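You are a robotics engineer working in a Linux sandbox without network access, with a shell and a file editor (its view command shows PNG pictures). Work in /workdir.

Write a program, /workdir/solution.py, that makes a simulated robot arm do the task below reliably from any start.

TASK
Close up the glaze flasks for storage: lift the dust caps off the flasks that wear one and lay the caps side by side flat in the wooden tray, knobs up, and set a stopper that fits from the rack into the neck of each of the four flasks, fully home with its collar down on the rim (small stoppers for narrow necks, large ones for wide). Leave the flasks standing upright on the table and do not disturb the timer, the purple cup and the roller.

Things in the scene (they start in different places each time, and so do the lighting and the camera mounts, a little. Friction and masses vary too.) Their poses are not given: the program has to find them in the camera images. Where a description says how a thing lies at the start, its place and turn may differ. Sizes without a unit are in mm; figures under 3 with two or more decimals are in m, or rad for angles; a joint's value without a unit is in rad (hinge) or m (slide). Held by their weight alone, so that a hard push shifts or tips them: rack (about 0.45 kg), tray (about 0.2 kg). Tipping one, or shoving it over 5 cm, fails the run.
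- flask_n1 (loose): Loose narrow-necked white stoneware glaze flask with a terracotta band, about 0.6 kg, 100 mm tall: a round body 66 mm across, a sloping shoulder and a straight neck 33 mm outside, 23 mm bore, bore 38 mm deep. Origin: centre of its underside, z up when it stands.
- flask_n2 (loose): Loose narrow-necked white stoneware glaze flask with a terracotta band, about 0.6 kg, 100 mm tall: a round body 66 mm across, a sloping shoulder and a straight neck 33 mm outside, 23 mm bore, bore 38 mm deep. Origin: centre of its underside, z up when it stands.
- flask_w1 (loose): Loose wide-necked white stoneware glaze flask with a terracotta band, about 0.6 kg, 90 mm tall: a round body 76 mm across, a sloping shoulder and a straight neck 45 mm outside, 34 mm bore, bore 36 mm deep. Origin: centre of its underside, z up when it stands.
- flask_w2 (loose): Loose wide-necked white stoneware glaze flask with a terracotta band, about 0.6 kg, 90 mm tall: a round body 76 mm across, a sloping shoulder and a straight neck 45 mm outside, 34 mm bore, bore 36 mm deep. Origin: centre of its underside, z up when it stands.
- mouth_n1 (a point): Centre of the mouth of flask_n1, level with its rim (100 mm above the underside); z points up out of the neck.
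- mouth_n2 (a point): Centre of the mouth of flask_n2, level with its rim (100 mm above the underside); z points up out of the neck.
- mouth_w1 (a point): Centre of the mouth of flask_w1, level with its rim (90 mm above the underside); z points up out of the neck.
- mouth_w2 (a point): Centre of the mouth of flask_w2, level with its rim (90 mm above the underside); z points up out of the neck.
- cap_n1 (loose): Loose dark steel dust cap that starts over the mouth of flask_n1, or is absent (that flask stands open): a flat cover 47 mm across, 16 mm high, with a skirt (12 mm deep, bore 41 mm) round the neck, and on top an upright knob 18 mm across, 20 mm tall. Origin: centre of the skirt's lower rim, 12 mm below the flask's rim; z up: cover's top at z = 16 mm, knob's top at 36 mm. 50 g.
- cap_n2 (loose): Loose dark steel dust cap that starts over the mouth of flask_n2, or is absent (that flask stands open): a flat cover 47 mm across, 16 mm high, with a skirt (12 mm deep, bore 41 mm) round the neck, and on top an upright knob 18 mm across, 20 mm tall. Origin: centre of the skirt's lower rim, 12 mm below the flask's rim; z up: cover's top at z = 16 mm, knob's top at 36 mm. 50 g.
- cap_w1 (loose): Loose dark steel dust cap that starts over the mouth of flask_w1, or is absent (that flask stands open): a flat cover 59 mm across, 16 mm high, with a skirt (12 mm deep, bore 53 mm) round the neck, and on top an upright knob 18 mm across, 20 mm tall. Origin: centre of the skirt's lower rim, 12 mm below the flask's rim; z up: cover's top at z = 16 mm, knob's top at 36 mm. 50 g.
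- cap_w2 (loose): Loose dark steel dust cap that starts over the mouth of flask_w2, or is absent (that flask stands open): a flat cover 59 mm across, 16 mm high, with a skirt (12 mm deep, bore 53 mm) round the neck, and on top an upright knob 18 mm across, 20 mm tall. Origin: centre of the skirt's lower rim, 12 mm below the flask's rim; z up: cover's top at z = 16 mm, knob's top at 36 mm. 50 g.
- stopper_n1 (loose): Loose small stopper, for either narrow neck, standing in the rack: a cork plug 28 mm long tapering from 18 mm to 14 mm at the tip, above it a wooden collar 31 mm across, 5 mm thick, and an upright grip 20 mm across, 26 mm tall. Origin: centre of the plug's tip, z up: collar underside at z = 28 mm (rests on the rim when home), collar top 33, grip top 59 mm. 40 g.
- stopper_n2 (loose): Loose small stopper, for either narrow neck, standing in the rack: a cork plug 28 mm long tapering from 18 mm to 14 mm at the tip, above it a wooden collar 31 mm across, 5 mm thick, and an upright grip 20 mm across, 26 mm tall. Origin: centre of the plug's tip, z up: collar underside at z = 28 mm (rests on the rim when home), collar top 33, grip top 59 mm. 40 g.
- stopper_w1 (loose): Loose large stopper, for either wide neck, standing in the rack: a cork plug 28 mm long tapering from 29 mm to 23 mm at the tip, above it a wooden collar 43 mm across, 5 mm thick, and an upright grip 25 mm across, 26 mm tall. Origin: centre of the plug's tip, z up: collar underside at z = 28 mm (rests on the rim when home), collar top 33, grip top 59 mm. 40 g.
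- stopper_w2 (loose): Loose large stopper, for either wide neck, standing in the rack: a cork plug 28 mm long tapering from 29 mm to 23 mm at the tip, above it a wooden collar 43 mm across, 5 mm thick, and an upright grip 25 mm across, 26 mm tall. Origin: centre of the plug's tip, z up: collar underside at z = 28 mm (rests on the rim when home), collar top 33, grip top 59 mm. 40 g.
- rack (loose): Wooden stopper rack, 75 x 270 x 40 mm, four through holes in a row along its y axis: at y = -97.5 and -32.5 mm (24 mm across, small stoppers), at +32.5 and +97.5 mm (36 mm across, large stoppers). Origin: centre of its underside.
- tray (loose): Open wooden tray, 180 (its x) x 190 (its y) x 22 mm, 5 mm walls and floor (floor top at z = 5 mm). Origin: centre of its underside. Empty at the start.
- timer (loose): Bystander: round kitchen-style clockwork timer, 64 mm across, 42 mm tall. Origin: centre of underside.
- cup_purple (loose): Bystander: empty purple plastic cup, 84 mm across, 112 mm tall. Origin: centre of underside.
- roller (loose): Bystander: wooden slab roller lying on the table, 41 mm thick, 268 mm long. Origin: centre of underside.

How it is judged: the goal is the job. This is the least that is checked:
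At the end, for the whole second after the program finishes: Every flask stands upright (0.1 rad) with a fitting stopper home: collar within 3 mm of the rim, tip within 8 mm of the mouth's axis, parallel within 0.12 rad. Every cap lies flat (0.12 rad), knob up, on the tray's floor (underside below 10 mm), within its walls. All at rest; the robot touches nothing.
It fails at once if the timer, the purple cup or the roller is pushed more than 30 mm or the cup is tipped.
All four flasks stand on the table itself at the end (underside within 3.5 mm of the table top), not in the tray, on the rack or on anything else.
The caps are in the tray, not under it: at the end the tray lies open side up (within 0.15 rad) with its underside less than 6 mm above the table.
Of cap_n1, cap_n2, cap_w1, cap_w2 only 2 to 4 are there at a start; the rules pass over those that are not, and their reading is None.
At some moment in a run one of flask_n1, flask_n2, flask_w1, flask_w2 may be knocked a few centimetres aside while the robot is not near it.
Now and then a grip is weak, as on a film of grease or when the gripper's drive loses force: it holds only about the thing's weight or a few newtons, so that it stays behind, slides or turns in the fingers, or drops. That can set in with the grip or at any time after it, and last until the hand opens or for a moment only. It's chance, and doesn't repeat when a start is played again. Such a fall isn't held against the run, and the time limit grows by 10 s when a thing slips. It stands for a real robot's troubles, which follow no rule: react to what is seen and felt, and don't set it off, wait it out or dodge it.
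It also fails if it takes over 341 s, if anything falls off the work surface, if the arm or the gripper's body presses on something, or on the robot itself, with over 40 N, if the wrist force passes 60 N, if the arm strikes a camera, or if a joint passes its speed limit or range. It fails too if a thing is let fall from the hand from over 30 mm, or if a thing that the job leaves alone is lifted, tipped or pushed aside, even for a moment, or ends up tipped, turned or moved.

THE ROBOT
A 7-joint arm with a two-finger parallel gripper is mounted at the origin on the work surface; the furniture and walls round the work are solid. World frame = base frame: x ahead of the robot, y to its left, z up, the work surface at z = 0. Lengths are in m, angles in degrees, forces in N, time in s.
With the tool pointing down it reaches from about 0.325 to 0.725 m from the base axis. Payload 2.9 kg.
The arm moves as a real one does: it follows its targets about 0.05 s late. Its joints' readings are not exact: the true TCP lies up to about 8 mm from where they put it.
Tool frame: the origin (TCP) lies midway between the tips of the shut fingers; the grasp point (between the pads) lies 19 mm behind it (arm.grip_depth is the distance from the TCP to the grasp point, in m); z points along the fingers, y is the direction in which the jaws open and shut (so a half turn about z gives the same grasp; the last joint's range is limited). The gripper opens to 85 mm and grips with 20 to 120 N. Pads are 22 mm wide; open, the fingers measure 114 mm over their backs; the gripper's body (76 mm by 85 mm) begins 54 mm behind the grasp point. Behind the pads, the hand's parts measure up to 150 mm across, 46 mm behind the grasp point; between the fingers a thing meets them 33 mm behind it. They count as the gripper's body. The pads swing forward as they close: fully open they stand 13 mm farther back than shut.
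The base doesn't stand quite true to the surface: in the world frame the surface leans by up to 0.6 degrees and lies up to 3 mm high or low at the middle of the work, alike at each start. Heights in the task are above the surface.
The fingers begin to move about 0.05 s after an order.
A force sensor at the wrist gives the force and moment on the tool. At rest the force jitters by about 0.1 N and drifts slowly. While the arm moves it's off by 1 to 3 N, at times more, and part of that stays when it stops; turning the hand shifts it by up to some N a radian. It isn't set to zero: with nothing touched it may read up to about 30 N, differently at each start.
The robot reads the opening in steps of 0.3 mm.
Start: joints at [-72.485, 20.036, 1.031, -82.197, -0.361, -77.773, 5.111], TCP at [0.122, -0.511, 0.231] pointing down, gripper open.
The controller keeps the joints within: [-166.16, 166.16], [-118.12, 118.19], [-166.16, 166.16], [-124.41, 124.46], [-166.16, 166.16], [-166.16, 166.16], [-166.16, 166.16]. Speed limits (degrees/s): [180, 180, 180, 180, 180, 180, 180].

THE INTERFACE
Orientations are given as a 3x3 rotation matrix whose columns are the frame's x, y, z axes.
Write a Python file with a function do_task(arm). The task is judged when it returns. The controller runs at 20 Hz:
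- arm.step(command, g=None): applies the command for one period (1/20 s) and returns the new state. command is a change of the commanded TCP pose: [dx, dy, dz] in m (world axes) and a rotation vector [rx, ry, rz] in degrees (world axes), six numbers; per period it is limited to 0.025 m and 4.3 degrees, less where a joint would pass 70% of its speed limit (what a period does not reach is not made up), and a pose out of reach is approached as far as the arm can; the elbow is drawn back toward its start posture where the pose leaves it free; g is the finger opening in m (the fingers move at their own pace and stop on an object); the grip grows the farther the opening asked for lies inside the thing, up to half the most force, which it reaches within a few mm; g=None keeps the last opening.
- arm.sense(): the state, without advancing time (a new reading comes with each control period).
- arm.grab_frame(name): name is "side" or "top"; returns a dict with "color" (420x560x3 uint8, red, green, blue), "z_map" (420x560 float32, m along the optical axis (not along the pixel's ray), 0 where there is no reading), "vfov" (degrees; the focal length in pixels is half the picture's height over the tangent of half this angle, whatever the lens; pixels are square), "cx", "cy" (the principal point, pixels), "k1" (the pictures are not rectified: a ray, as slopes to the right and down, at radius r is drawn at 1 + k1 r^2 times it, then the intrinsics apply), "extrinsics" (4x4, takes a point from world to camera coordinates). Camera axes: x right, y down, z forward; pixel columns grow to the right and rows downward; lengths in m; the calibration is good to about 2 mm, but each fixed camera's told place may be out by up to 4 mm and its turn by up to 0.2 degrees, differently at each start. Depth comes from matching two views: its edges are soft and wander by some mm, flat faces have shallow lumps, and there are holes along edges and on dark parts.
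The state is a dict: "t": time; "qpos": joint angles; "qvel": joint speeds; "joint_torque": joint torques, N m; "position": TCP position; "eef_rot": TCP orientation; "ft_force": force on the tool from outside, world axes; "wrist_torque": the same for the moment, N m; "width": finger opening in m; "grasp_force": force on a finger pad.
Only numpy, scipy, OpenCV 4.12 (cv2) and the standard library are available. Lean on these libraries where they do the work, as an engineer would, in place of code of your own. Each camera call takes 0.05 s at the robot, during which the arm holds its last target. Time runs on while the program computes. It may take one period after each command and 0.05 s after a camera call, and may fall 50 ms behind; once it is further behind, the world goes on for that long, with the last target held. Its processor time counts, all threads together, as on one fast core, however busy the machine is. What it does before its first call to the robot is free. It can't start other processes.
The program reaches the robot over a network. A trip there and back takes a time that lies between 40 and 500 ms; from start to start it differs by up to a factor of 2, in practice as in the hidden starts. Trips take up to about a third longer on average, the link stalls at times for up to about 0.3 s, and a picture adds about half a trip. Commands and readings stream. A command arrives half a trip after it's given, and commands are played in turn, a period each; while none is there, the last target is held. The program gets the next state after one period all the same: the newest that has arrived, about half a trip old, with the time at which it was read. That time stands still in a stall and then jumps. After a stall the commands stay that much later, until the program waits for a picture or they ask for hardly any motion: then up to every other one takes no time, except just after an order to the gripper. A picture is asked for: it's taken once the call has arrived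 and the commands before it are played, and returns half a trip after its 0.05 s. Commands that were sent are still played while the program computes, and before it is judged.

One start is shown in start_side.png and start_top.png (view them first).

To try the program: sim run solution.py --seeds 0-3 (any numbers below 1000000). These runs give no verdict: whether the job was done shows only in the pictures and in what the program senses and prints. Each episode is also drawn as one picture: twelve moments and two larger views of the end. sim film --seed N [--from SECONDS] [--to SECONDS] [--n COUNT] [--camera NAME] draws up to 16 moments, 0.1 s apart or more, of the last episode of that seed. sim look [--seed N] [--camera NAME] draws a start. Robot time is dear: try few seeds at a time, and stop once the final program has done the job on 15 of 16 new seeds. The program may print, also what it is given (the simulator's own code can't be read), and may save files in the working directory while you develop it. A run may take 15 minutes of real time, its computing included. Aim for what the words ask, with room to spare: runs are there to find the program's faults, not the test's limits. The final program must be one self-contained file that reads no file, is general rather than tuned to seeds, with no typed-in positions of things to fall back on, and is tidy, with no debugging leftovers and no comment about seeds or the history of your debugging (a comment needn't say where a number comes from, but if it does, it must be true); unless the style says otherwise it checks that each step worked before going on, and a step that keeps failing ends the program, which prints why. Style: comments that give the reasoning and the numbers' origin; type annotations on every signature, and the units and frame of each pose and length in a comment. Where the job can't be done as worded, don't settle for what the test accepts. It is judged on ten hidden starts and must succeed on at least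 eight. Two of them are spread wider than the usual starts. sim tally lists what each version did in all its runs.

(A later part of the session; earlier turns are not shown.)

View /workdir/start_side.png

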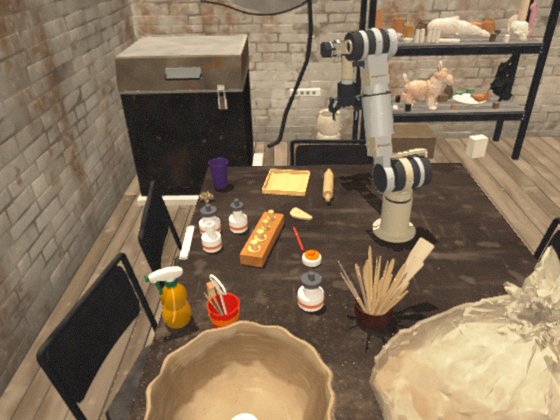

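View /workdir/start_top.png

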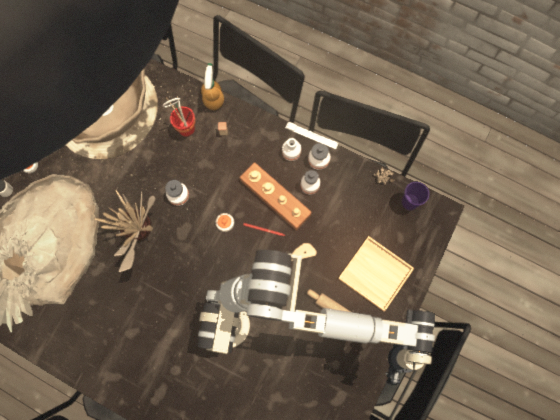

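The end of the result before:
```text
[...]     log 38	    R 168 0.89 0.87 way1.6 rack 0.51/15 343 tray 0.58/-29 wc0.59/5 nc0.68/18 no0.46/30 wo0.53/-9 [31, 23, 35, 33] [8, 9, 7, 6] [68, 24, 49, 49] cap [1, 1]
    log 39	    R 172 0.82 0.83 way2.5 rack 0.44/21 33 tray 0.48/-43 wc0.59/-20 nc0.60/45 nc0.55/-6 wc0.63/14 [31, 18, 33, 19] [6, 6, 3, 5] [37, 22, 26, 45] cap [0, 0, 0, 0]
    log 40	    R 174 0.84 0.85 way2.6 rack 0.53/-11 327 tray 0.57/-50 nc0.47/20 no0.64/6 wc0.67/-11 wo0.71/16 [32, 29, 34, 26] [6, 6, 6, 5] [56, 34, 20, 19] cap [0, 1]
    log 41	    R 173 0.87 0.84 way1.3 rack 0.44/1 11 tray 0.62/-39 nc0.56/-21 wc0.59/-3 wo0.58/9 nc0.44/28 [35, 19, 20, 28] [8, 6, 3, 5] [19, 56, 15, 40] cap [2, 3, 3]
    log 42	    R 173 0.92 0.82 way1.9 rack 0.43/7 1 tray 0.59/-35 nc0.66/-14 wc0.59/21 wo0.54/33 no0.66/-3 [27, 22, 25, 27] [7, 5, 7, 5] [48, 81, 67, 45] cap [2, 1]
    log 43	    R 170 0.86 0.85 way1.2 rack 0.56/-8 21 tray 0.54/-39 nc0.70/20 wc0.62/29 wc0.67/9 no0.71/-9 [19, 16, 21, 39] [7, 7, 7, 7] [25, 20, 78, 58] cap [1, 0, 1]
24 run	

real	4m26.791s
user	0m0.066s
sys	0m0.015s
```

```bash
cd /workdir && cat -n solution.py | sed -n 1,620p
```

```bash
cd /workdir && cat ld.py mk.py look.py; ls data | head -80; sim tally | tail -30
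```

```text
     1	"""Close up the glaze flasks: dust caps into the tray, a fitting stopper into every neck.
     2	
     3	The top camera finds the things by fitting drawn models to its picture.  Camera and arm disagree
     4	by up to a centimetre while a small stopper has 4.5 mm of play, so the arm measures that
     5	disagreement by feeling the flasks' necks with its pads.  The work goes in rounds: survey the
     6	table, do what is left, survey again; the program ends when a survey shows the job done.
     7	
     8	Units: m, s, N and rad, unless a name or comment says mm or degrees.  Two frames, both with the
     9	base frame's axes:
    10	  table frame: x, y as the top camera sees them, z the height above the table top;
    11	  arm frame:   the TCP's coordinates as the joint readings give them.
    12	"""
    13	from __future__ import annotations
    14	
    15	import copy
    16	from dataclasses import dataclass, field
    17	from itertools import product
    18	from typing import Any, Callable, Sequence
    19	
    20	import cv2
    21	import numpy as np
    22	from numpy.lib.stride_tricks import sliding_window_view
    23	from scipy import ndimage, optimize, spatial
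    24	from scipy.spatial.transform import Rotation
    25	
    26	Array = np.ndarray
    27	# A turned part as cone sections along its own z axis: (z0, radius0, z1, radius1) in mm.
    28	Profile = list[tuple[float, float, float, float]]
    29	
    30	MM = 1e-3
    31	UP = np.array([0.0, 0.0, 1.0])
    32	
    33	
    34	class StepFailed(Exception):
    35	    """A step did not work; a new survey and another try may mend it."""
    36	
    37	
    38	# ---------------------------------------------------------------------------------------------
    39	# The things' dimensions
    40	# ---------------------------------------------------------------------------------------------
    41	
    42	@dataclass(frozen=True)
    43	class Size:
    44	    """A flask with its cap and stopper.  All in mm, across or above the flask's underside."""
    45	    name: str
    46	    body: float
    47	    body_top: float  # this and neck_foot: fitted to the side camera's pictures
    48	    neck_foot: float
    49	    neck: float
    50	    bore: float
    51	    rim: float
    52	    cover: float  # the cap's
    53	    tip: float  # this and the rest: the stopper's
    54	    plug: float
    55	    collar: float
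    56	    grip: float
    57	
    58	    def flask(self) -> Profile:
    59	        """The flask: foot, terracotta band (15 to 25 mm in the pictures), body, shoulder, neck."""
    60	        r, n = self.body / 2, self.neck / 2
    61	        return [(0, r, 15, r), (15, r, 25, r), (25, r, self.body_top, r),
    62	                (self.body_top, r, self.neck_foot, n), (self.neck_foot, n, self.rim, n)]
    63	
    64	    def cap(self, z: float = 0.0) -> Profile:
    65	        """The cap, cover and knob, with its skirt's rim at z (mm)."""
    66	        return [(z, self.cover / 2, z + 16, self.cover / 2), (z + 16, 9, z + 36, 9)]
    67	
    68	    def stopper(self, z: float = 0.0) -> Profile:
    69	        """The stopper, plug, collar and grip, with its tip at z (mm)."""
    70	        return [(z, self.tip / 2, z + 28, self.plug / 2),
    71	                (z + 28, self.collar / 2, z + 33, self.collar / 2),
    72	                (z + 33, self.grip / 2, z + 59, self.grip / 2)]
    73	
    74	
    75	NARROW = Size("narrow", 66, 46, 62, 33, 23, 100, 47, 14, 18, 31, 20)
    76	WIDE = Size("wide", 76, 41, 56, 45, 34, 90, 59, 23, 29, 43, 25)
    77	SIZES = (NARROW, WIDE)
    78	
    79	# Lengths in m, in each thing's own frame, from the task's description.
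    80	KNOB, COVER_TOP, CAP_TOP = 18 * MM, 16 * MM, 36 * MM
    81	SKIRT, SKIRT_WALL, SKIRT_PLAY = 12 * MM, 3 * MM, 4 * MM
    82	PLUG, COLLAR_TOP, STOPPER_TOP = 28 * MM, 33 * MM, 59 * MM
    83	RACK = np.array([75, 270, 40]) * MM
    84	RACK_HOLES = ((-97.5 * MM, NARROW), (-32.5 * MM, NARROW), (32.5 * MM, WIDE), (97.5 * MM, WIDE))
    85	TRAY = np.array([185, 185, 22]) * MM  # 180 x 190, taken as square: either way round will do
    86	TRAY_FLOOR = 5 * MM
    87	
    88	
    89	@dataclass
    90	class Flask:
    91	    """A standing flask: underside's centre in the table frame; open, capped or stoppered."""
    92	    size: Size
    93	    pos: Array
    94	    state: str
    95	
    96	    @property
    97	    def mouth(self) -> Array:
    98	        """The mouth's centre, table frame."""
    99	        return self.pos + self.size.rim * MM * UP
   100	
   101	
   102	@dataclass
   103	class Piece:
   104	    """A "cap" or a "stopper": its origin in the table frame, and how its z axis points."""
   105	    kind: str
   106	    size: Size
   107	    pos: Array
   108	    heading: float = 0.0  # about the vertical, from the x axis
   109	    pitch: float = np.pi / 2  # above the horizontal
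   110	
   111	    @property
   112	    def axis(self) -> Array:
   113	        """Its z axis in the table frame."""
   114	        return turn(self.heading) @ (np.cos(self.pitch), 0, np.sin(self.pitch))
   115	
   116	    @property
   117	    def upright(self) -> bool:
   118	        """Whether its knob or grip points up."""
   119	        return self.pitch > 1.5
   120	
   121	    @property
   122	    def profile(self) -> Profile:
   123	        """Its shape."""
   124	        return self.size.cap() if self.kind == "cap" else self.size.stopper()
   125	
   126	    @property
   127	    def middle(self) -> Array:
   128	        """The centre of its widest part, cover or collar, in the table frame."""
   129	        z0, _, z1, _ = max(self.profile, key=lambda section: section[1])
   130	        return self.pos + (z0 + z1) / 2 * MM * self.axis
   131	
   132	    def rests(self) -> list[float]:
   133	        """The pitches at which it can lie on a flat surface: one per broad face of its hull."""
   134	        outline = np.reshape(self.profile, (-1, 2))
   135	        hull = spatial.ConvexHull(np.vstack([outline, outline * (1, -1)]))
   136	        lengths = np.linalg.norm(np.diff(hull.points[hull.simplices], axis=1)[:, 0], axis=1)
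   137	        return [float(np.arctan2(-nz, nr)) for nz, nr, _ in hull.equations[lengths > 10]
   138	                if nr > -1e-9]
   139	
   140	    def laid(self, x: float, y: float, heading: float, pitch: float, floor: float) -> Piece:
   141	        """This piece resting on a surface of height floor, its middle over x, y (table frame)."""
   142	        piece = Piece(self.kind, self.size, np.zeros(3), heading, pitch)
   143	        lowest = (np.reshape(self.profile, (-1, 2)) @ (np.sin(pitch), -np.cos(pitch))).min() * MM
   144	        piece.pos = np.r_[(x, y) - piece.middle[:2], floor - lowest]
   145	        return piece
   146	
   147	
   148	@dataclass
   149	class Box:
   150	    """The rack or the tray: underside's centre in the table frame, and its turn about z."""
   151	    pos: Array
   152	    yaw: float
   153	
   154	    def at(self, x: float, y: float, z: float) -> Array:
   155	        """A point of the box's own frame in the table frame."""
   156	        return self.pos + turn(self.yaw) @ np.array([x, y, z])
   157	
   158	    def local(self, p: Array) -> Array:
   159	        """Table-frame points in the box's own frame."""
   160	        return (p - self.pos) @ turn(self.yaw)
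   161	
   162	    def inset(self, p: Array, size: Array) -> Array:
   163	        """How far table-frame points lie inside the outline of a box of this size."""
   164	        return (size / 2 - abs(self.local(p)))[..., :2].min(-1)
   165	
   166	
   167	def turn(yaw: float) -> Array:
   168	    """The rotation matrix for a turn about the vertical."""
   169	    return Rotation.from_rotvec(yaw * UP).as_matrix()
   170	
   171	
   172	def apart(a: Array, b: Array) -> Array:
   173	    """Horizontal distance between points."""
   174	    return np.linalg.norm((a - b)[..., :2], axis=-1)
   175	
   176	
   177	# ---------------------------------------------------------------------------------------------
   178	# Seeing
   179	# ---------------------------------------------------------------------------------------------
   180	
   181	CELL = 3 * MM  # of the maps: about one pixel of the top camera
   182	# The mapped part of the table frame: the arm's reach of 0.725 m with room for a tray or rack.
   183	MAP_X, MAP_Y = np.arange(-0.1, 0.85, CELL), np.arange(-0.8, 0.8, CELL)
   184	MAP = np.stack(np.meshgrid(MAP_X, MAP_Y, 0.0, indexing="ij"), -1)[:, :, 0]
   185	FINE = 4  # models are drawn this much finer than the picture, to place edges within a pixel
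   186	
   187	
   188	class View:
   189	    """The mean of a few frames of one camera, with every pixel's point in the table frame."""
   190	
   191	    def __init__(self, frames: list[dict[str, Any]], plane: Array | None = None) -> None:
   192	        """plane: the table top as z = a x + b y + c in the world frame; fitted if None."""
   193	        first = frames[0]
   194	        self.color = np.mean([f["color"] for f in frames], 0, dtype=np.float32)
   195	        depths = np.array([f["z_map"] for f in frames])
   196	        depth = depths.sum(0) / np.maximum((depths > 0).sum(0), 1)
   197	        nearest = ndimage.distance_transform_edt(depth == 0, return_indices=True)[1]
   198	        self.depth = depth[tuple(nearest)]  # holes take the nearest reading
   199	        rows, cols = self.depth.shape
   200	        self.focal = rows / 2 / np.tan(np.radians(first["vfov"]) / 2)  # pixels
   201	        self.centre, self.k1 = np.array([first["cx"], first["cy"]]), first["k1"]
   202	        self.rot, self.shift = first["extrinsics"][:3, :3], first["extrinsics"][:3, 3]
   203	        self.eye = -self.rot.T @ self.shift
   204	        matrix = np.array([[self.focal, 0, first["cx"]], [0, self.focal, first["cy"]], UP])
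   205	        pixels = np.dstack(np.meshgrid(np.arange(cols), np.arange(rows))).astype(np.float32)
   206	        slopes = cv2.undistortPoints(pixels.reshape(-1, 1, 2), matrix, (self.k1, 0, 0, 0))
   207	        rays = np.dstack([slopes.reshape(rows, cols, 2), np.ones((rows, cols))])
   208	        self.points = (self.eye + (rays * self.depth[..., None]) @ self.rot).astype(np.float32)
   209	        self.plane = self.fit_table() if plane is None else plane
   210	        self.points[..., 2] -= self.points[..., :2] @ self.plane[:2] + self.plane[2]
   211	        self.height = self.points[..., 2].copy()
   212	        # The grey level that parts white glaze and pale wood from the dark table top.
   213	        self.bright = float(np.median(self.color[abs(self.height) < 5 * MM].max(1)) + 255) / 2
   214	
   215	    def fit_table(self) -> Array:
   216	        """Fit the table top in front of the robot, shedding what stands on it as outliers."""
   217	        p = self.points[::2, ::2].reshape(-1, 3)
   218	        reach = np.hypot(p[:, 0], p[:, 1])
   219	        p = p[(reach > 0.2) & (reach < 0.75) & (p[:, 0] > 0) & (abs(p[:, 2]) < 0.025)]
   220	        for _ in range(4):
   221	            terms = np.c_[p[:, :2], np.ones(len(p))]
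   222	            plane = np.linalg.lstsq(terms, p[:, 2], rcond=None)[0]
   223	            miss = p[:, 2] - terms @ plane
   224	            p = p[abs(miss) < 2 * miss.std()]
   225	        return plane
   226	
   227	    def project(self, p: Array) -> Array:
   228	        """Table-frame points to pixels (column, row)."""
   229	        world = p + (p[..., :2] @ self.plane[:2] + self.plane[2])[..., None] * UP
   230	        cam = world @ self.rot.T + self.shift
   231	        slope = cam[..., :2] / cam[..., 2:]
   232	        bend = 1 + self.k1 * (slope ** 2).sum(-1, keepdims=True)
   233	        return slope * bend * self.focal + self.centre
   234	
   235	    def sample(self, image: Array, p: Array) -> Array:
   236	        """The image's values where a 2-D array of table-frame points is seen."""
   237	        return cv2.remap(image.astype(np.float32), self.project(p).astype(np.float32), None,
   238	                         cv2.INTER_LINEAR)
   239	
   240	    def top_at(self, p: Array) -> float:
   241	        """The height of the top of what stands at a table-frame point."""
   242	        col, row = np.maximum(self.project(p).astype(int) - 7, 0)
   243	        near = self.points[row:row + 16, col:col + 16]
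   244	        heights = near[apart(near, p) < 0.016][:, 2]
   245	        return float(np.percentile(heights, 85)) if len(heights) else 0.0
   246	
   247	    def turned_faces(self, profile: Profile, pos: Array, axis: Array = UP) -> list[Array]:
   248	        """A turned part's faces in pixels, far to near: each section's side, then its near end."""
   249	        across = np.linalg.svd(axis[None])[2][1:]
   250	        angles = np.linspace(0, 2 * np.pi, 24, endpoint=False)
   251	        ring = np.c_[np.cos(angles), np.sin(angles)] @ across
   252	        ends = np.reshape(profile, (-1, 2, 2, 1, 1)) * MM
   253	        rings = self.project(pos + ends[:, :, 0] * axis + ends[:, :, 1] * ring)
   254	        if axis @ (self.eye - pos) < 0:
   255	            rings = rings[::-1, ::-1]
   256	        return [face for pair in rings for face in (pair.reshape(-1, 2), pair[1])]
   257	
   258	    def piece_faces(self, piece: Piece) -> list[Array]:
   259	        """A piece's faces in pixels; a cap that shows its underside also shows its hollow."""
   260	        faces = self.turned_faces(piece.profile, piece.pos, piece.axis)
   261	        if piece.kind == "cap":
   262	            bore = piece.size.cover / 2 - SKIRT_WALL / MM
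   263	            opening, bottom = (self.turned_faces([(z, bore, z, bore)], piece.pos, piece.axis)[1]
   264	                               .astype(np.float32) for z in (0, SKIRT / MM))
   265	            area, in_sight = cv2.intersectConvexConvex(opening, bottom)
   266	            hollow = [opening, in_sight[:, 0] if area > 0 else opening]
   267	            faces = faces + hollow if piece.axis @ (self.eye - piece.pos) < 0 else hollow + faces
   268	        return faces
   269	
   270	    def box_faces(self, box: Box, size: Array) -> list[Array]:
   271	        """A box's faces in pixels: its outline, then its top."""
   272	        corners = self.project(np.array([box.at(*(size * (x, y, z))) for z in (0, 1)
   273	                                         for x in (-0.5, 0.5) for y in (-0.5, 0.5)]))
   274	        return [corners, corners[4:]]
   275	
   276	    def fit(self, draw: Callable[[Array], list[Array]], guess: Sequence[float],
   277	            steps: Sequence[float], middle: Array, radius: float,
   278	            backdrop: View | None = None) -> tuple[Array, float, Array]:
   279	        """Move a drawn model until it matches the picture within radius of middle (table frame).
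   280	
   281	        Every face gets the flat colour that suits it best, so the lighting need not be known.
   282	        steps: a change of each parameter that moves the drawing by about a third of a pixel.
< truncated lines 283-370 >
...+ top
   371	        xy, misfit, colors = view.fit(lambda q: beside + view.turned_faces(profile, np.r_[q, 0]),
   372	                                      spot[:2], (MM, MM), spot + 0.06 * UP, 0.052)
   373	        flask = Flask(size, np.r_[xy, 0], state)
   374	        shoulder, (red, _, blue) = colors[len(beside) + 7], colors[-1]
   375	        # The depth shows an open mouth over 10 mm below the rim and a closed one over 10 mm above
   376	        # it.  A stopper's top is yellowish, a cap grey.
   377	        closed = view.top_at(flask.mouth) > flask.mouth[2]
   378	        looks = "open" if not closed else "stoppered" if red > max(bright, blue + 22) else "capped"
   379	        if looks == state and shoulder.min() > 0.8 * bright:
   380	            return misfit, flask
   381	    return None
   382	
   383	
   384	def find_flasks(view: View, rack: Box) -> list[Flask]:
   385	    """The four flasks: things of a neck's height over a white shoulder."""
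   386	    white = (view.color.min(2) > view.bright) & (np.ptp(view.color, axis=2) < 45)
   387	    shoulders = view.points[white & (view.height > 0.03) & (view.height < 0.08)]
   388	    found = []
   389	    for spot in peaks(view.points[(view.height > 0.055) & (view.height < 0.135)], 18 * MM, 60):
   390	        if (apart(shoulders, spot) < 0.04).sum() < 30 or rack.inset(spot, RACK) > 0:
   391	            continue
   392	        # The points lie on the side that faces the camera; their middle is some 9 mm off the axis.
   393	        spot[:2] += 9 * MM * (spot - view.eye)[:2] / apart(spot, view.eye)
   394	        if fits := [fit for size in SIZES if (fit := fit_flask(view, size, spot, rack))]:
   395	            found.append(min(fits, key=lambda fit: fit[0]))
   396	    flasks = [flask for _, flask in sorted(found, key=lambda fit: fit[0])[:4]]
   397	    if [sum(f.size is size for f in flasks) for size in SIZES] != [2, 2]:
   398	        raise StepFailed("two narrow and two wide flasks are not to be seen standing")
   399	    return flasks
   400	
   401	
   402	def find_box(view: View, mask: Array, size: Array) -> tuple[Box, float]:
   403	    """The rectangle that best covers the mask, and how well (1 is perfect)."""
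   404	    # The picture is flattened at the height of the box's top; every second cell is enough here.
   405	    grid = MAP[::2, ::2]
   406	    flat = view.sample(mask, grid + size[2] * UP)
   407	    half = int(np.hypot(*size[:2]) / 4 / CELL) + 4
   408	    offsets = np.dstack([*(np.indices((2 * half + 1,) * 2) - half) * 2 * CELL,
   409	                         np.zeros((2 * half + 1,) * 2)])
   410	    best = (-np.inf, grid[0, 0], 0.0)
   411	    for yaw in np.radians(np.arange(0, 180, 4)):
   412	        beyond = (abs(offsets @ turn(yaw)) - size / 2)[..., :2].max(-1)
   413	        within, border = beyond < 0, (beyond > 0) & (beyond < 0.015)
   414	        score = cv2.filter2D(flat, -1, within / within.sum() - border / border.sum())
   415	        if score.max() > best[0]:
   416	            best = (float(score.max()), grid.reshape(-1, 3)[score.argmax()], yaw)
   417	    score, pos, yaw = best
   418	    pose = view.fit(lambda q: view.box_faces(Box(np.r_[q[:2], 0], q[2]), size), np.r_[pos[:2], yaw],
   419	                    (MM, MM, 0.01), pos + size[2] * UP, np.hypot(*size[:2]) / 2 + 0.01)[0]
   420	    return Box(np.r_[pose[:2], 0], pose[2]), score
   421	
   422	
   423	def find_rack_and_tray(view: View) -> tuple[Box, Box]:
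   424	    """Both are bright wood; the rack is the orange, higher one."""
   425	    wood = view.color[..., 0] > view.bright
   426	    orange = view.color[..., 0] - view.color[..., 2] > 40
   427	    rack, rack_score = find_box(view, wood & orange & (abs(view.height - 0.05) < 0.03), RACK)
   428	    tray, tray_score = find_box(view, wood & (abs(view.height - 0.008) < 0.022), TRAY)
   429	    if min(rack_score, tray_score) < 0.45:  # both score over 0.8 when in full view
   430	        raise StepFailed("the rack or the tray is not to be seen")
   431	    return rack, tray
   432	
   433	
   434	def find_racked(view: View, rack: Box) -> tuple[list[Piece], float]:
   435	    """The stoppers that stand in the rack, and their misfit if the rack is this way round."""
   436	    stoppers, total = [], 0.0
   437	    for y, size in RACK_HOLES:
   438	        seat = rack.at(0, y, RACK[2] - PLUG)
   439	        xy, misfit, colors = view.fit(
   440	            lambda q: view.turned_faces(size.stopper()[1:], np.r_[q, seat[2]]), seat[:2], (MM, MM),
   441	            seat + 0.043 * UP, 0.028)
   442	        pos = np.r_[xy, seat[2]]
   443	        total += misfit
   444	        raised = view.top_at(pos + COLLAR_TOP * UP) > RACK[2] + 10 * MM
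   445	        if raised and colors[-1, 2] > colors[0, 2] + 25 and apart(pos, seat) < 7 * MM:
   446	            # Shadows shift the fit about as far as a stopper may stand off its hole's centre.
   447	            stoppers.append(Piece("stopper", size, (pos + seat) / 2))
   448	    return stoppers, total
   449	
   450	
   451	def find_cap_on(view: View, flask: Flask) -> Piece:
   452	    """The cap on a flask; one that slipped from the fingers may have landed off centre."""
   453	    seat = flask.mouth - SKIRT * UP
   454	    below = view.turned_faces(flask.size.flask(), flask.pos)
   455	    xy = view.fit(lambda q: below + view.turned_faces(flask.size.cap(), np.r_[q, seat[2]]),
   456	                  seat[:2], (MM, MM), flask.mouth, 0.045)[0]
   457	    return Piece("cap", flask.size, np.r_[xy, seat[2]])
   458	
   459	
   460	def fit_loose(scene: Scene, first: Scene, like: Piece, spot: Array) -> list[tuple[float, Piece]]:
   461	    """The resting poses in which a piece could explain the pictures at spot, with their misfits."""
   462	    top, side, floor = scene.top, scene.side, float(scene.floor(spot))
   463	    middle = spot + (floor + 0.018) * UP
   464	
   465	    def fit(pitch: float, heading: float) -> tuple[float, Piece, float]:
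   466	        """Fit the place, and the heading unless on end; returns misfit, pose, heights' misfit."""
   467	        def lay(q: Array) -> Piece:
   468	            """The piece for the parameters x, y and perhaps heading."""
   469	            return like.laid(q[0], q[1], q[2] if len(q) > 2 else heading, pitch, floor)
   470	
   471	        guess = np.r_[spot[:2], heading][:2 if abs(pitch) > 1.5 else 3]
   472	        q, misfit, _ = top.fit(lambda u: top.piece_faces(lay(u)), guess,
   473	                               (MM, MM, 0.05)[:len(guess)], middle, 0.042, first.top)
   474	        piece = lay(q)
   475	        # The outline from above tells place and heading; the heights and the side view tell the
   476	        # pitch.  The side camera is out by its own few mm, so it gets a place of its own.
   477	        heights = top.height_misfit(piece, floor, middle)
   478	        misfit *= heights * side.fit(lambda xy: side.piece_faces(lay(np.r_[xy, q[2:]])), q[:2],
   479	                                     (MM, MM), middle, 0.042, first.side)[1]
   480	        if piece.kind == "stopper" and abs(pitch) < 1.5:
   481	            # A large stopper has nearly the same outline either way round, but cork is darker.
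   482	            plug, grip = top.sample(top.color[..., 1], piece.pos + np.array(
   483	                [[[PLUG / 2], [(COLLAR_TOP + STOPPER_TOP) / 2]]]) * piece.axis)[0]
   484	            misfit *= 1 if plug < grip else 2
   485	        return misfit, piece, heights
   486	
   487	    fits = []
   488	    for pitch in sorted(like.rests(), reverse=True):
   489	        if abs(pitch) > 1.5:
   490	            fits.append(fit(pitch, 0.0))
   491	        else:
   492	            heading = min(np.radians(np.arange(0, 360, 30)), key=lambda h: top.height_misfit(
   493	                like.laid(spot[0], spot[1], h, pitch, floor), floor, middle))
   494	            turns = (0, np.pi) if like.kind == "stopper" else (0, -0.6, 0.6)
   495	            fits += [fit(pitch, heading + by) for by in turns]
   496	        if fits[0][2] < (4.7 * MM) ** 2:  # upright, to within the depth's noise: look no further
   497	            break
   498	    return [(misfit, piece) for misfit, piece, heights in fits if heights < (7.5 * MM) ** 2]
   499	
   500	
   501	@dataclass
   502	class Scene:
   503	    """What a survey saw."""
   504	    top: View
   505	    side: View
   506	    flasks: list[Flask]
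   507	    rack: Box
   508	    tray: Box
   509	    racked: list[Piece]  # stoppers in the rack's holes
   510	    obstacles: Array  # points, table frame
   511	    loose: list[Piece] = field(default_factory=list)  # caps off their flasks, fallen stoppers
   512	
   513	    def floor(self, p: Array) -> Array:
   514	        """The height of what a thing would lie on at table-frame points."""
   515	        return np.select([self.rack.inset(p, RACK) > 0, self.tray.inset(p, TRAY) > 0],
   516	                         [RACK[2], TRAY_FLOOR], 0.0)
   517	
   518	    def count(self, kind: str, size: Size) -> int:
   519	        """How many caps or stoppers of a size are accounted for."""
   520	        state = "capped" if kind == "cap" else "stoppered"
   521	        return (sum(f.size is size and f.state == state for f in self.flasks)
   522	                + sum(p.size is size and p.kind == kind for p in self.racked + self.loose))
   523	
   524	
   525	def read_scene(top: View, side: View, first: Scene | None) -> Scene:
   526	    """Find everything in one pair of views; first is the scene at the start, if this isn't."""
   527	    rack, tray = find_rack_and_tray(top)
   528	    flasks = find_flasks(top, rack)
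   529	    ways = (rack, Box(rack.pos, rack.yaw + np.pi))
   530	    if first is None:  # the collars' sizes tell the rack's ends apart
   531	        rack = min(ways, key=lambda way: find_racked(top, way)[1])
   532	    else:
   533	        rack = max(ways, key=lambda way: np.cos(way.yaw - first.rack.yaw))
   534	    scene = Scene(top, side, flasks, rack, tray, find_racked(top, rack)[0],
   535	                  find_obstacles(top, flasks))
   536	    if first is not None:
   537	        find_loose(scene, first)
   538	    elif len(scene.racked) != len(RACK_HOLES):
   539	        raise StepFailed("four stoppers are not to be seen in the rack")
   540	    return scene
   541	
   542	
   543	def find_loose(scene: Scene, first: Scene) -> None:
   544	    """Add the missing caps and stoppers to the scene: they are what has risen since the start."""
   545	    view = scene.top
   546	    floor = scene.floor(view.points)
   547	    before = np.where(floor > 0, floor, first.top.height)
   548	    for flask in first.flasks:
   549	        before[apart(first.top.points, flask.pos) < 0.045] = 0
   550	    risen = cv2.GaussianBlur(view.height - before, (0, 0), 1) > 8 * MM
   551	    risen &= (view.height - floor > 8 * MM) & (view.height < 0.1)
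   552	    risen &= ~robot_pixels(view) & ~robot_pixels(first.top)
   553	    risen &= before - floor < 0.025  # whatever stood there at the start is no fallen piece
   554	    for flask in scene.flasks:
   555	        risen &= apart(view.points, flask.pos) > flask.size.body / 2 * MM + 4 * MM
   556	    for stopper in scene.racked:
   557	        risen &= apart(view.points, stopper.pos) > 0.024
   558	    # The depth flickers along the edges of tall things; their colour does not.
   559	    changed = abs(view.color - first.top.color).max(2) > 10
   560	    wooden = view.color[..., 0] > 1.2 * view.color[..., 2] + 10  # wood and cork, not grey steel
   561	    pale = view.color[..., 0] > 0.8 * view.bright
   562	    fits = []
   563	    for kind, looks in (("stopper", wooden & pale), ("cap", ~wooden)):
   564	        seen = ndimage.binary_closing(changed & looks)
   565	        for spot in peaks(view.points[ndimage.binary_opening(risen & seen)], 12 * MM, 20):
   566	            # The outline in colour centres the guess better than the heights do.
   567	            outline = view.points[seen & (apart(view.points, spot) < 0.036)]
   568	            spot = np.r_[outline[:, :2].mean(0), 0]
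   569	            for size in SIZES:
   570	                if scene.count(kind, size) < first.count(kind, size):
   571	                    fits += fit_loose(scene, first, Piece(kind, size, spot), spot)
   572	    for _, piece in sorted(fits, key=lambda fit: fit[0]):
   573	        if (scene.count(piece.kind, piece.size) < first.count(piece.kind, piece.size)
   574	                and all(apart(piece.middle, other.middle) > 0.025 for other in scene.loose)):
   575	            scene.loose.append(piece)
   576	
   577	
   578	def robot_pixels(view: View) -> Array:
   579	    """Where the robot is seen, with the band round it in which the depth is smeared."""
   580	    return ndimage.binary_dilation(view.height > 0.3, iterations=4)
   581	
   582	
   583	def find_obstacles(view: View, flasks: list[Flask]) -> Array:
   584	    """Points (table frame) on whatever stands on the table."""
   585	    points = [view.points[~robot_pixels(view) & (cv2.medianBlur(view.height, 3) > 0.015)]]
   586	    # Depth also rounds off small tops: add each flask's cap and stopper, whichever it has.
   587	    angles = np.linspace(0, 2 * np.pi, 16, endpoint=False)
   588	    ring = np.c_[np.cos(angles), np.sin(angles), 0 * angles]
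   589	    for f in flasks:
   590	        points.append(f.mouth + (COVER_TOP - SKIRT) * UP + f.size.cover / 2 * MM * ring)
   591	        points.append(f.mouth + (STOPPER_TOP - PLUG) * UP + f.size.grip / 2 * MM * ring)
   592	    tops = np.vstack(points)
   593	    # What is seen from above is taken as solid down to the table.
   594	    return np.vstack([tops] + [tops[tops[:, 2] > 0.05] * (1, 1, part) for part in (0.4, 0.7)])
   595	
   596	
   597	# ---------------------------------------------------------------------------------------------
   598	# Moving and feeling
   599	# ---------------------------------------------------------------------------------------------
   600	
   601	PERIOD = 0.05
   602	DOWN = np.diag([1.0, -1.0, -1.0])  # the tool pointing down, its x along the base's x
   603	TRAVEL_Z = 0.2  # a held stopper's tip (39 mm below the TCP) clears a stoppered flask (131 mm)
   604	TURN_SPEED = np.radians(78)  # rad/s; a step allows 86 degrees/s
   605	# The arm gives about 3 N/mm and runs on for some 0.3 s after a touch, so this speed makes about
   606	# 15 N.  TOUCH lies above the force sensor's error in motion (1 to 3 N).
   607	FEEL_SPEED, TOUCH = 0.013, 4.0
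   608	
   609	
   610	@dataclass(frozen=True)
   611	class Pose:
   612	    """A TCP pose: position, yaw of the tool's x about the vertical, tilt about the jaws' axis."""
   613	    pos: Array
   614	    yaw: float
   615	    tilt: float = 0.0
   616	
   617	    @property
   618	    def rot(self) -> Array:
   619	        """The tool's axes as columns."""
   620	        return Rotation.from_euler("ZY", [self.yaw, self.tilt]).as_matrix() @ DOWN
```

```text
import pickle,numpy as np
import glob
def load(i):
    L,F=[],[]
    for p in sorted(glob.glob(f'data/r{i}.pkl')+glob.glob(f'data/r{i}/*.pkl')):
        l,f=pickle.load(open(p,'rb')); L+=l; F+=f
    return L,F
def surveys(i):
    L,F=load(i); out=[];k=0
    while k<len(F):
        if F[k][1]=='top': out.append((F[k][0],[f[2] for f in F[k:k+3]],[F[k+3 if int(i)<20 else k-1][2]])); k+=3
        else: k+=1
    return out
# builds dev.py: solution.py plus a recorder (and an optional extra patch file)
import sys
s=open('solution.py').read()+'''
import pickle as _pk, os as _os, traceback as _tb
np.set_printoptions(precision=4,suppress=True,linewidth=200)
class _Rec:
    def __init__(s,a): s.a=a; s.L=[]; s.F=[]; s.grip_depth=a.grip_depth; s.t=0
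    def sense(s): return s.a.sense()
    def step(s,c,g=None):
        r=s.a.step(c,g); s.L.append((np.array(c),g,r)); s.t=r['t']; return r
    def grab_frame(s,n):
        f=s.a.grab_frame(n); s.F.append((s.t,n,f))
        if n=='top' and [x[1] for x in s.F[-4:]]==['side','top','top','top']: s.save()
        return f
    def save(s):
        if not hasattr(s,'i'):
            s.i=20; s.k=0; s.l=0
            while True:
                try: _os.mkdir(f'/workdir/data/r{s.i}'); break
                except FileExistsError: s.i+=1
            print('log',s.i)
        with open(f'/workdir/data/r{s.i}/{s.k:03d}.pkl','wb') as o: _pk.dump((s.L[s.l:],s.F[s.k:]),o)
        s.k=len(s.F); s.l=len(s.L)
_real=do_task
def DBG(*a,**k): print(f'[{_R.t:.1f}]',*a,**k)
def do_task(arm):
    global _R
    _R=_Rec(arm)
    try: _real(_R)
    except Exception: print(_tb.format_exc())
'''
if len(sys.argv)>1: s+=open(sys.argv[1]).read()
open('dev.py','w').write(s)

def _real(arm):
    import time
    cv2.setNumThreads(1)
    j=Job(arm); j.survey(); sc=j.scene; v=sc.top
    wood=v.color[...,0]>v.bright
    s1=find_box(v,wood&(v.color[...,0]-v.color[...,2]>40)&(abs(v.height-.05)<.03),RACK)[1]; s2=find_box(v,wood&(abs(v.height-.008)<.022),TRAY)[1]
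    pol=lambda p:f'{np.hypot(*p[:2]):.2f}/{np.degrees(bearing(p)):.0f}'
    rooms=[]
    for f in sc.flasks: rooms.append(j.best_pose(f.mouth,-.018*UP,.075,f.size.body/2*MM+.005,sweep=np.pi/2)[1])
    rs=[j.best_pose(s.pos,.038*UP,s.size.grip*MM+JAW_ROOM,.03)[1] for s in sc.racked]
    rt=[j.best_pose(s,.021*UP,.034,.03)[1] for s in j.slots()]
    way=[find_racked(v,b)[1] for b in (sc.rack,Box(sc.rack.pos,sc.rack.yaw+np.pi))]
    I=lambda a:[int(x*1e3) for x in a]
    print('R',round(v.bright),f'{s1:.2f} {s2:.2f} way{way[1]/way[0]:.1f} rack',pol(sc.rack.pos),round(np.degrees(sc.rack.yaw)%360),'tray',pol(sc.tray.pos),*[f.size.name[0]+f.state[0]+pol(f.pos) for f in sc.flasks],I(rooms),I(rs),I(rt),'cap',I([apart(find_cap_on(v,f).pos,f.pos) for f in sc.flasks if f.state=='capped']))
c0.pkl
c1.pkl
c2.pkl
c3.pkl
c4.pkl
c5.pkl
ex.pkl
r0.pkl
r1.pkl
r10
r11
r12
r2.pkl
r20
r21
r22
r23
r24
r25
r26
r27
r28
r29
r3.pkl
r30
r31
r32
r33
r34
r35
r36
r37
r38
r39
r4.pkl
r40
r41
r42
r43
version 1, cap.py: 6 runs, on seeds 0-5; peak wrist force 0 N, highest fall 0 mm, largest shift of a thing to be left alone 0 mm
version 2, ex.py: 1 runs, on seeds 0; peak wrist force 30 N, highest fall 0 mm, largest shift of a thing to be left alone 0 mm
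version 3, dev.py: 2 runs, on seeds 0-1; peak wrist force 25 N, highest fall 0 mm, largest shift of a thing to be left alone 2 mm
version 4, dev.py: 3 runs, on seeds 2-4; peak wrist force 22 N, highest fall 136 mm, largest shift of a thing to be left alone 6 mm
version 5, dev.py: 3 runs, on seeds 2-4; peak wrist force 27 N, highest fall 67 mm, largest shift of a thing to be left alone 5 mm
version 6, dev.py: 3 runs, on seeds 2-4; peak wrist force 20 N, highest fall 130 mm, largest shift of a thing to be left alone 4 mm
version 7, dev.py: 24 runs, on seeds 100-123; peak wrist force 0 N, highest fall 0 mm, largest shift of a thing to be left alone 0 mm
The program as it stands hasn't run.
```

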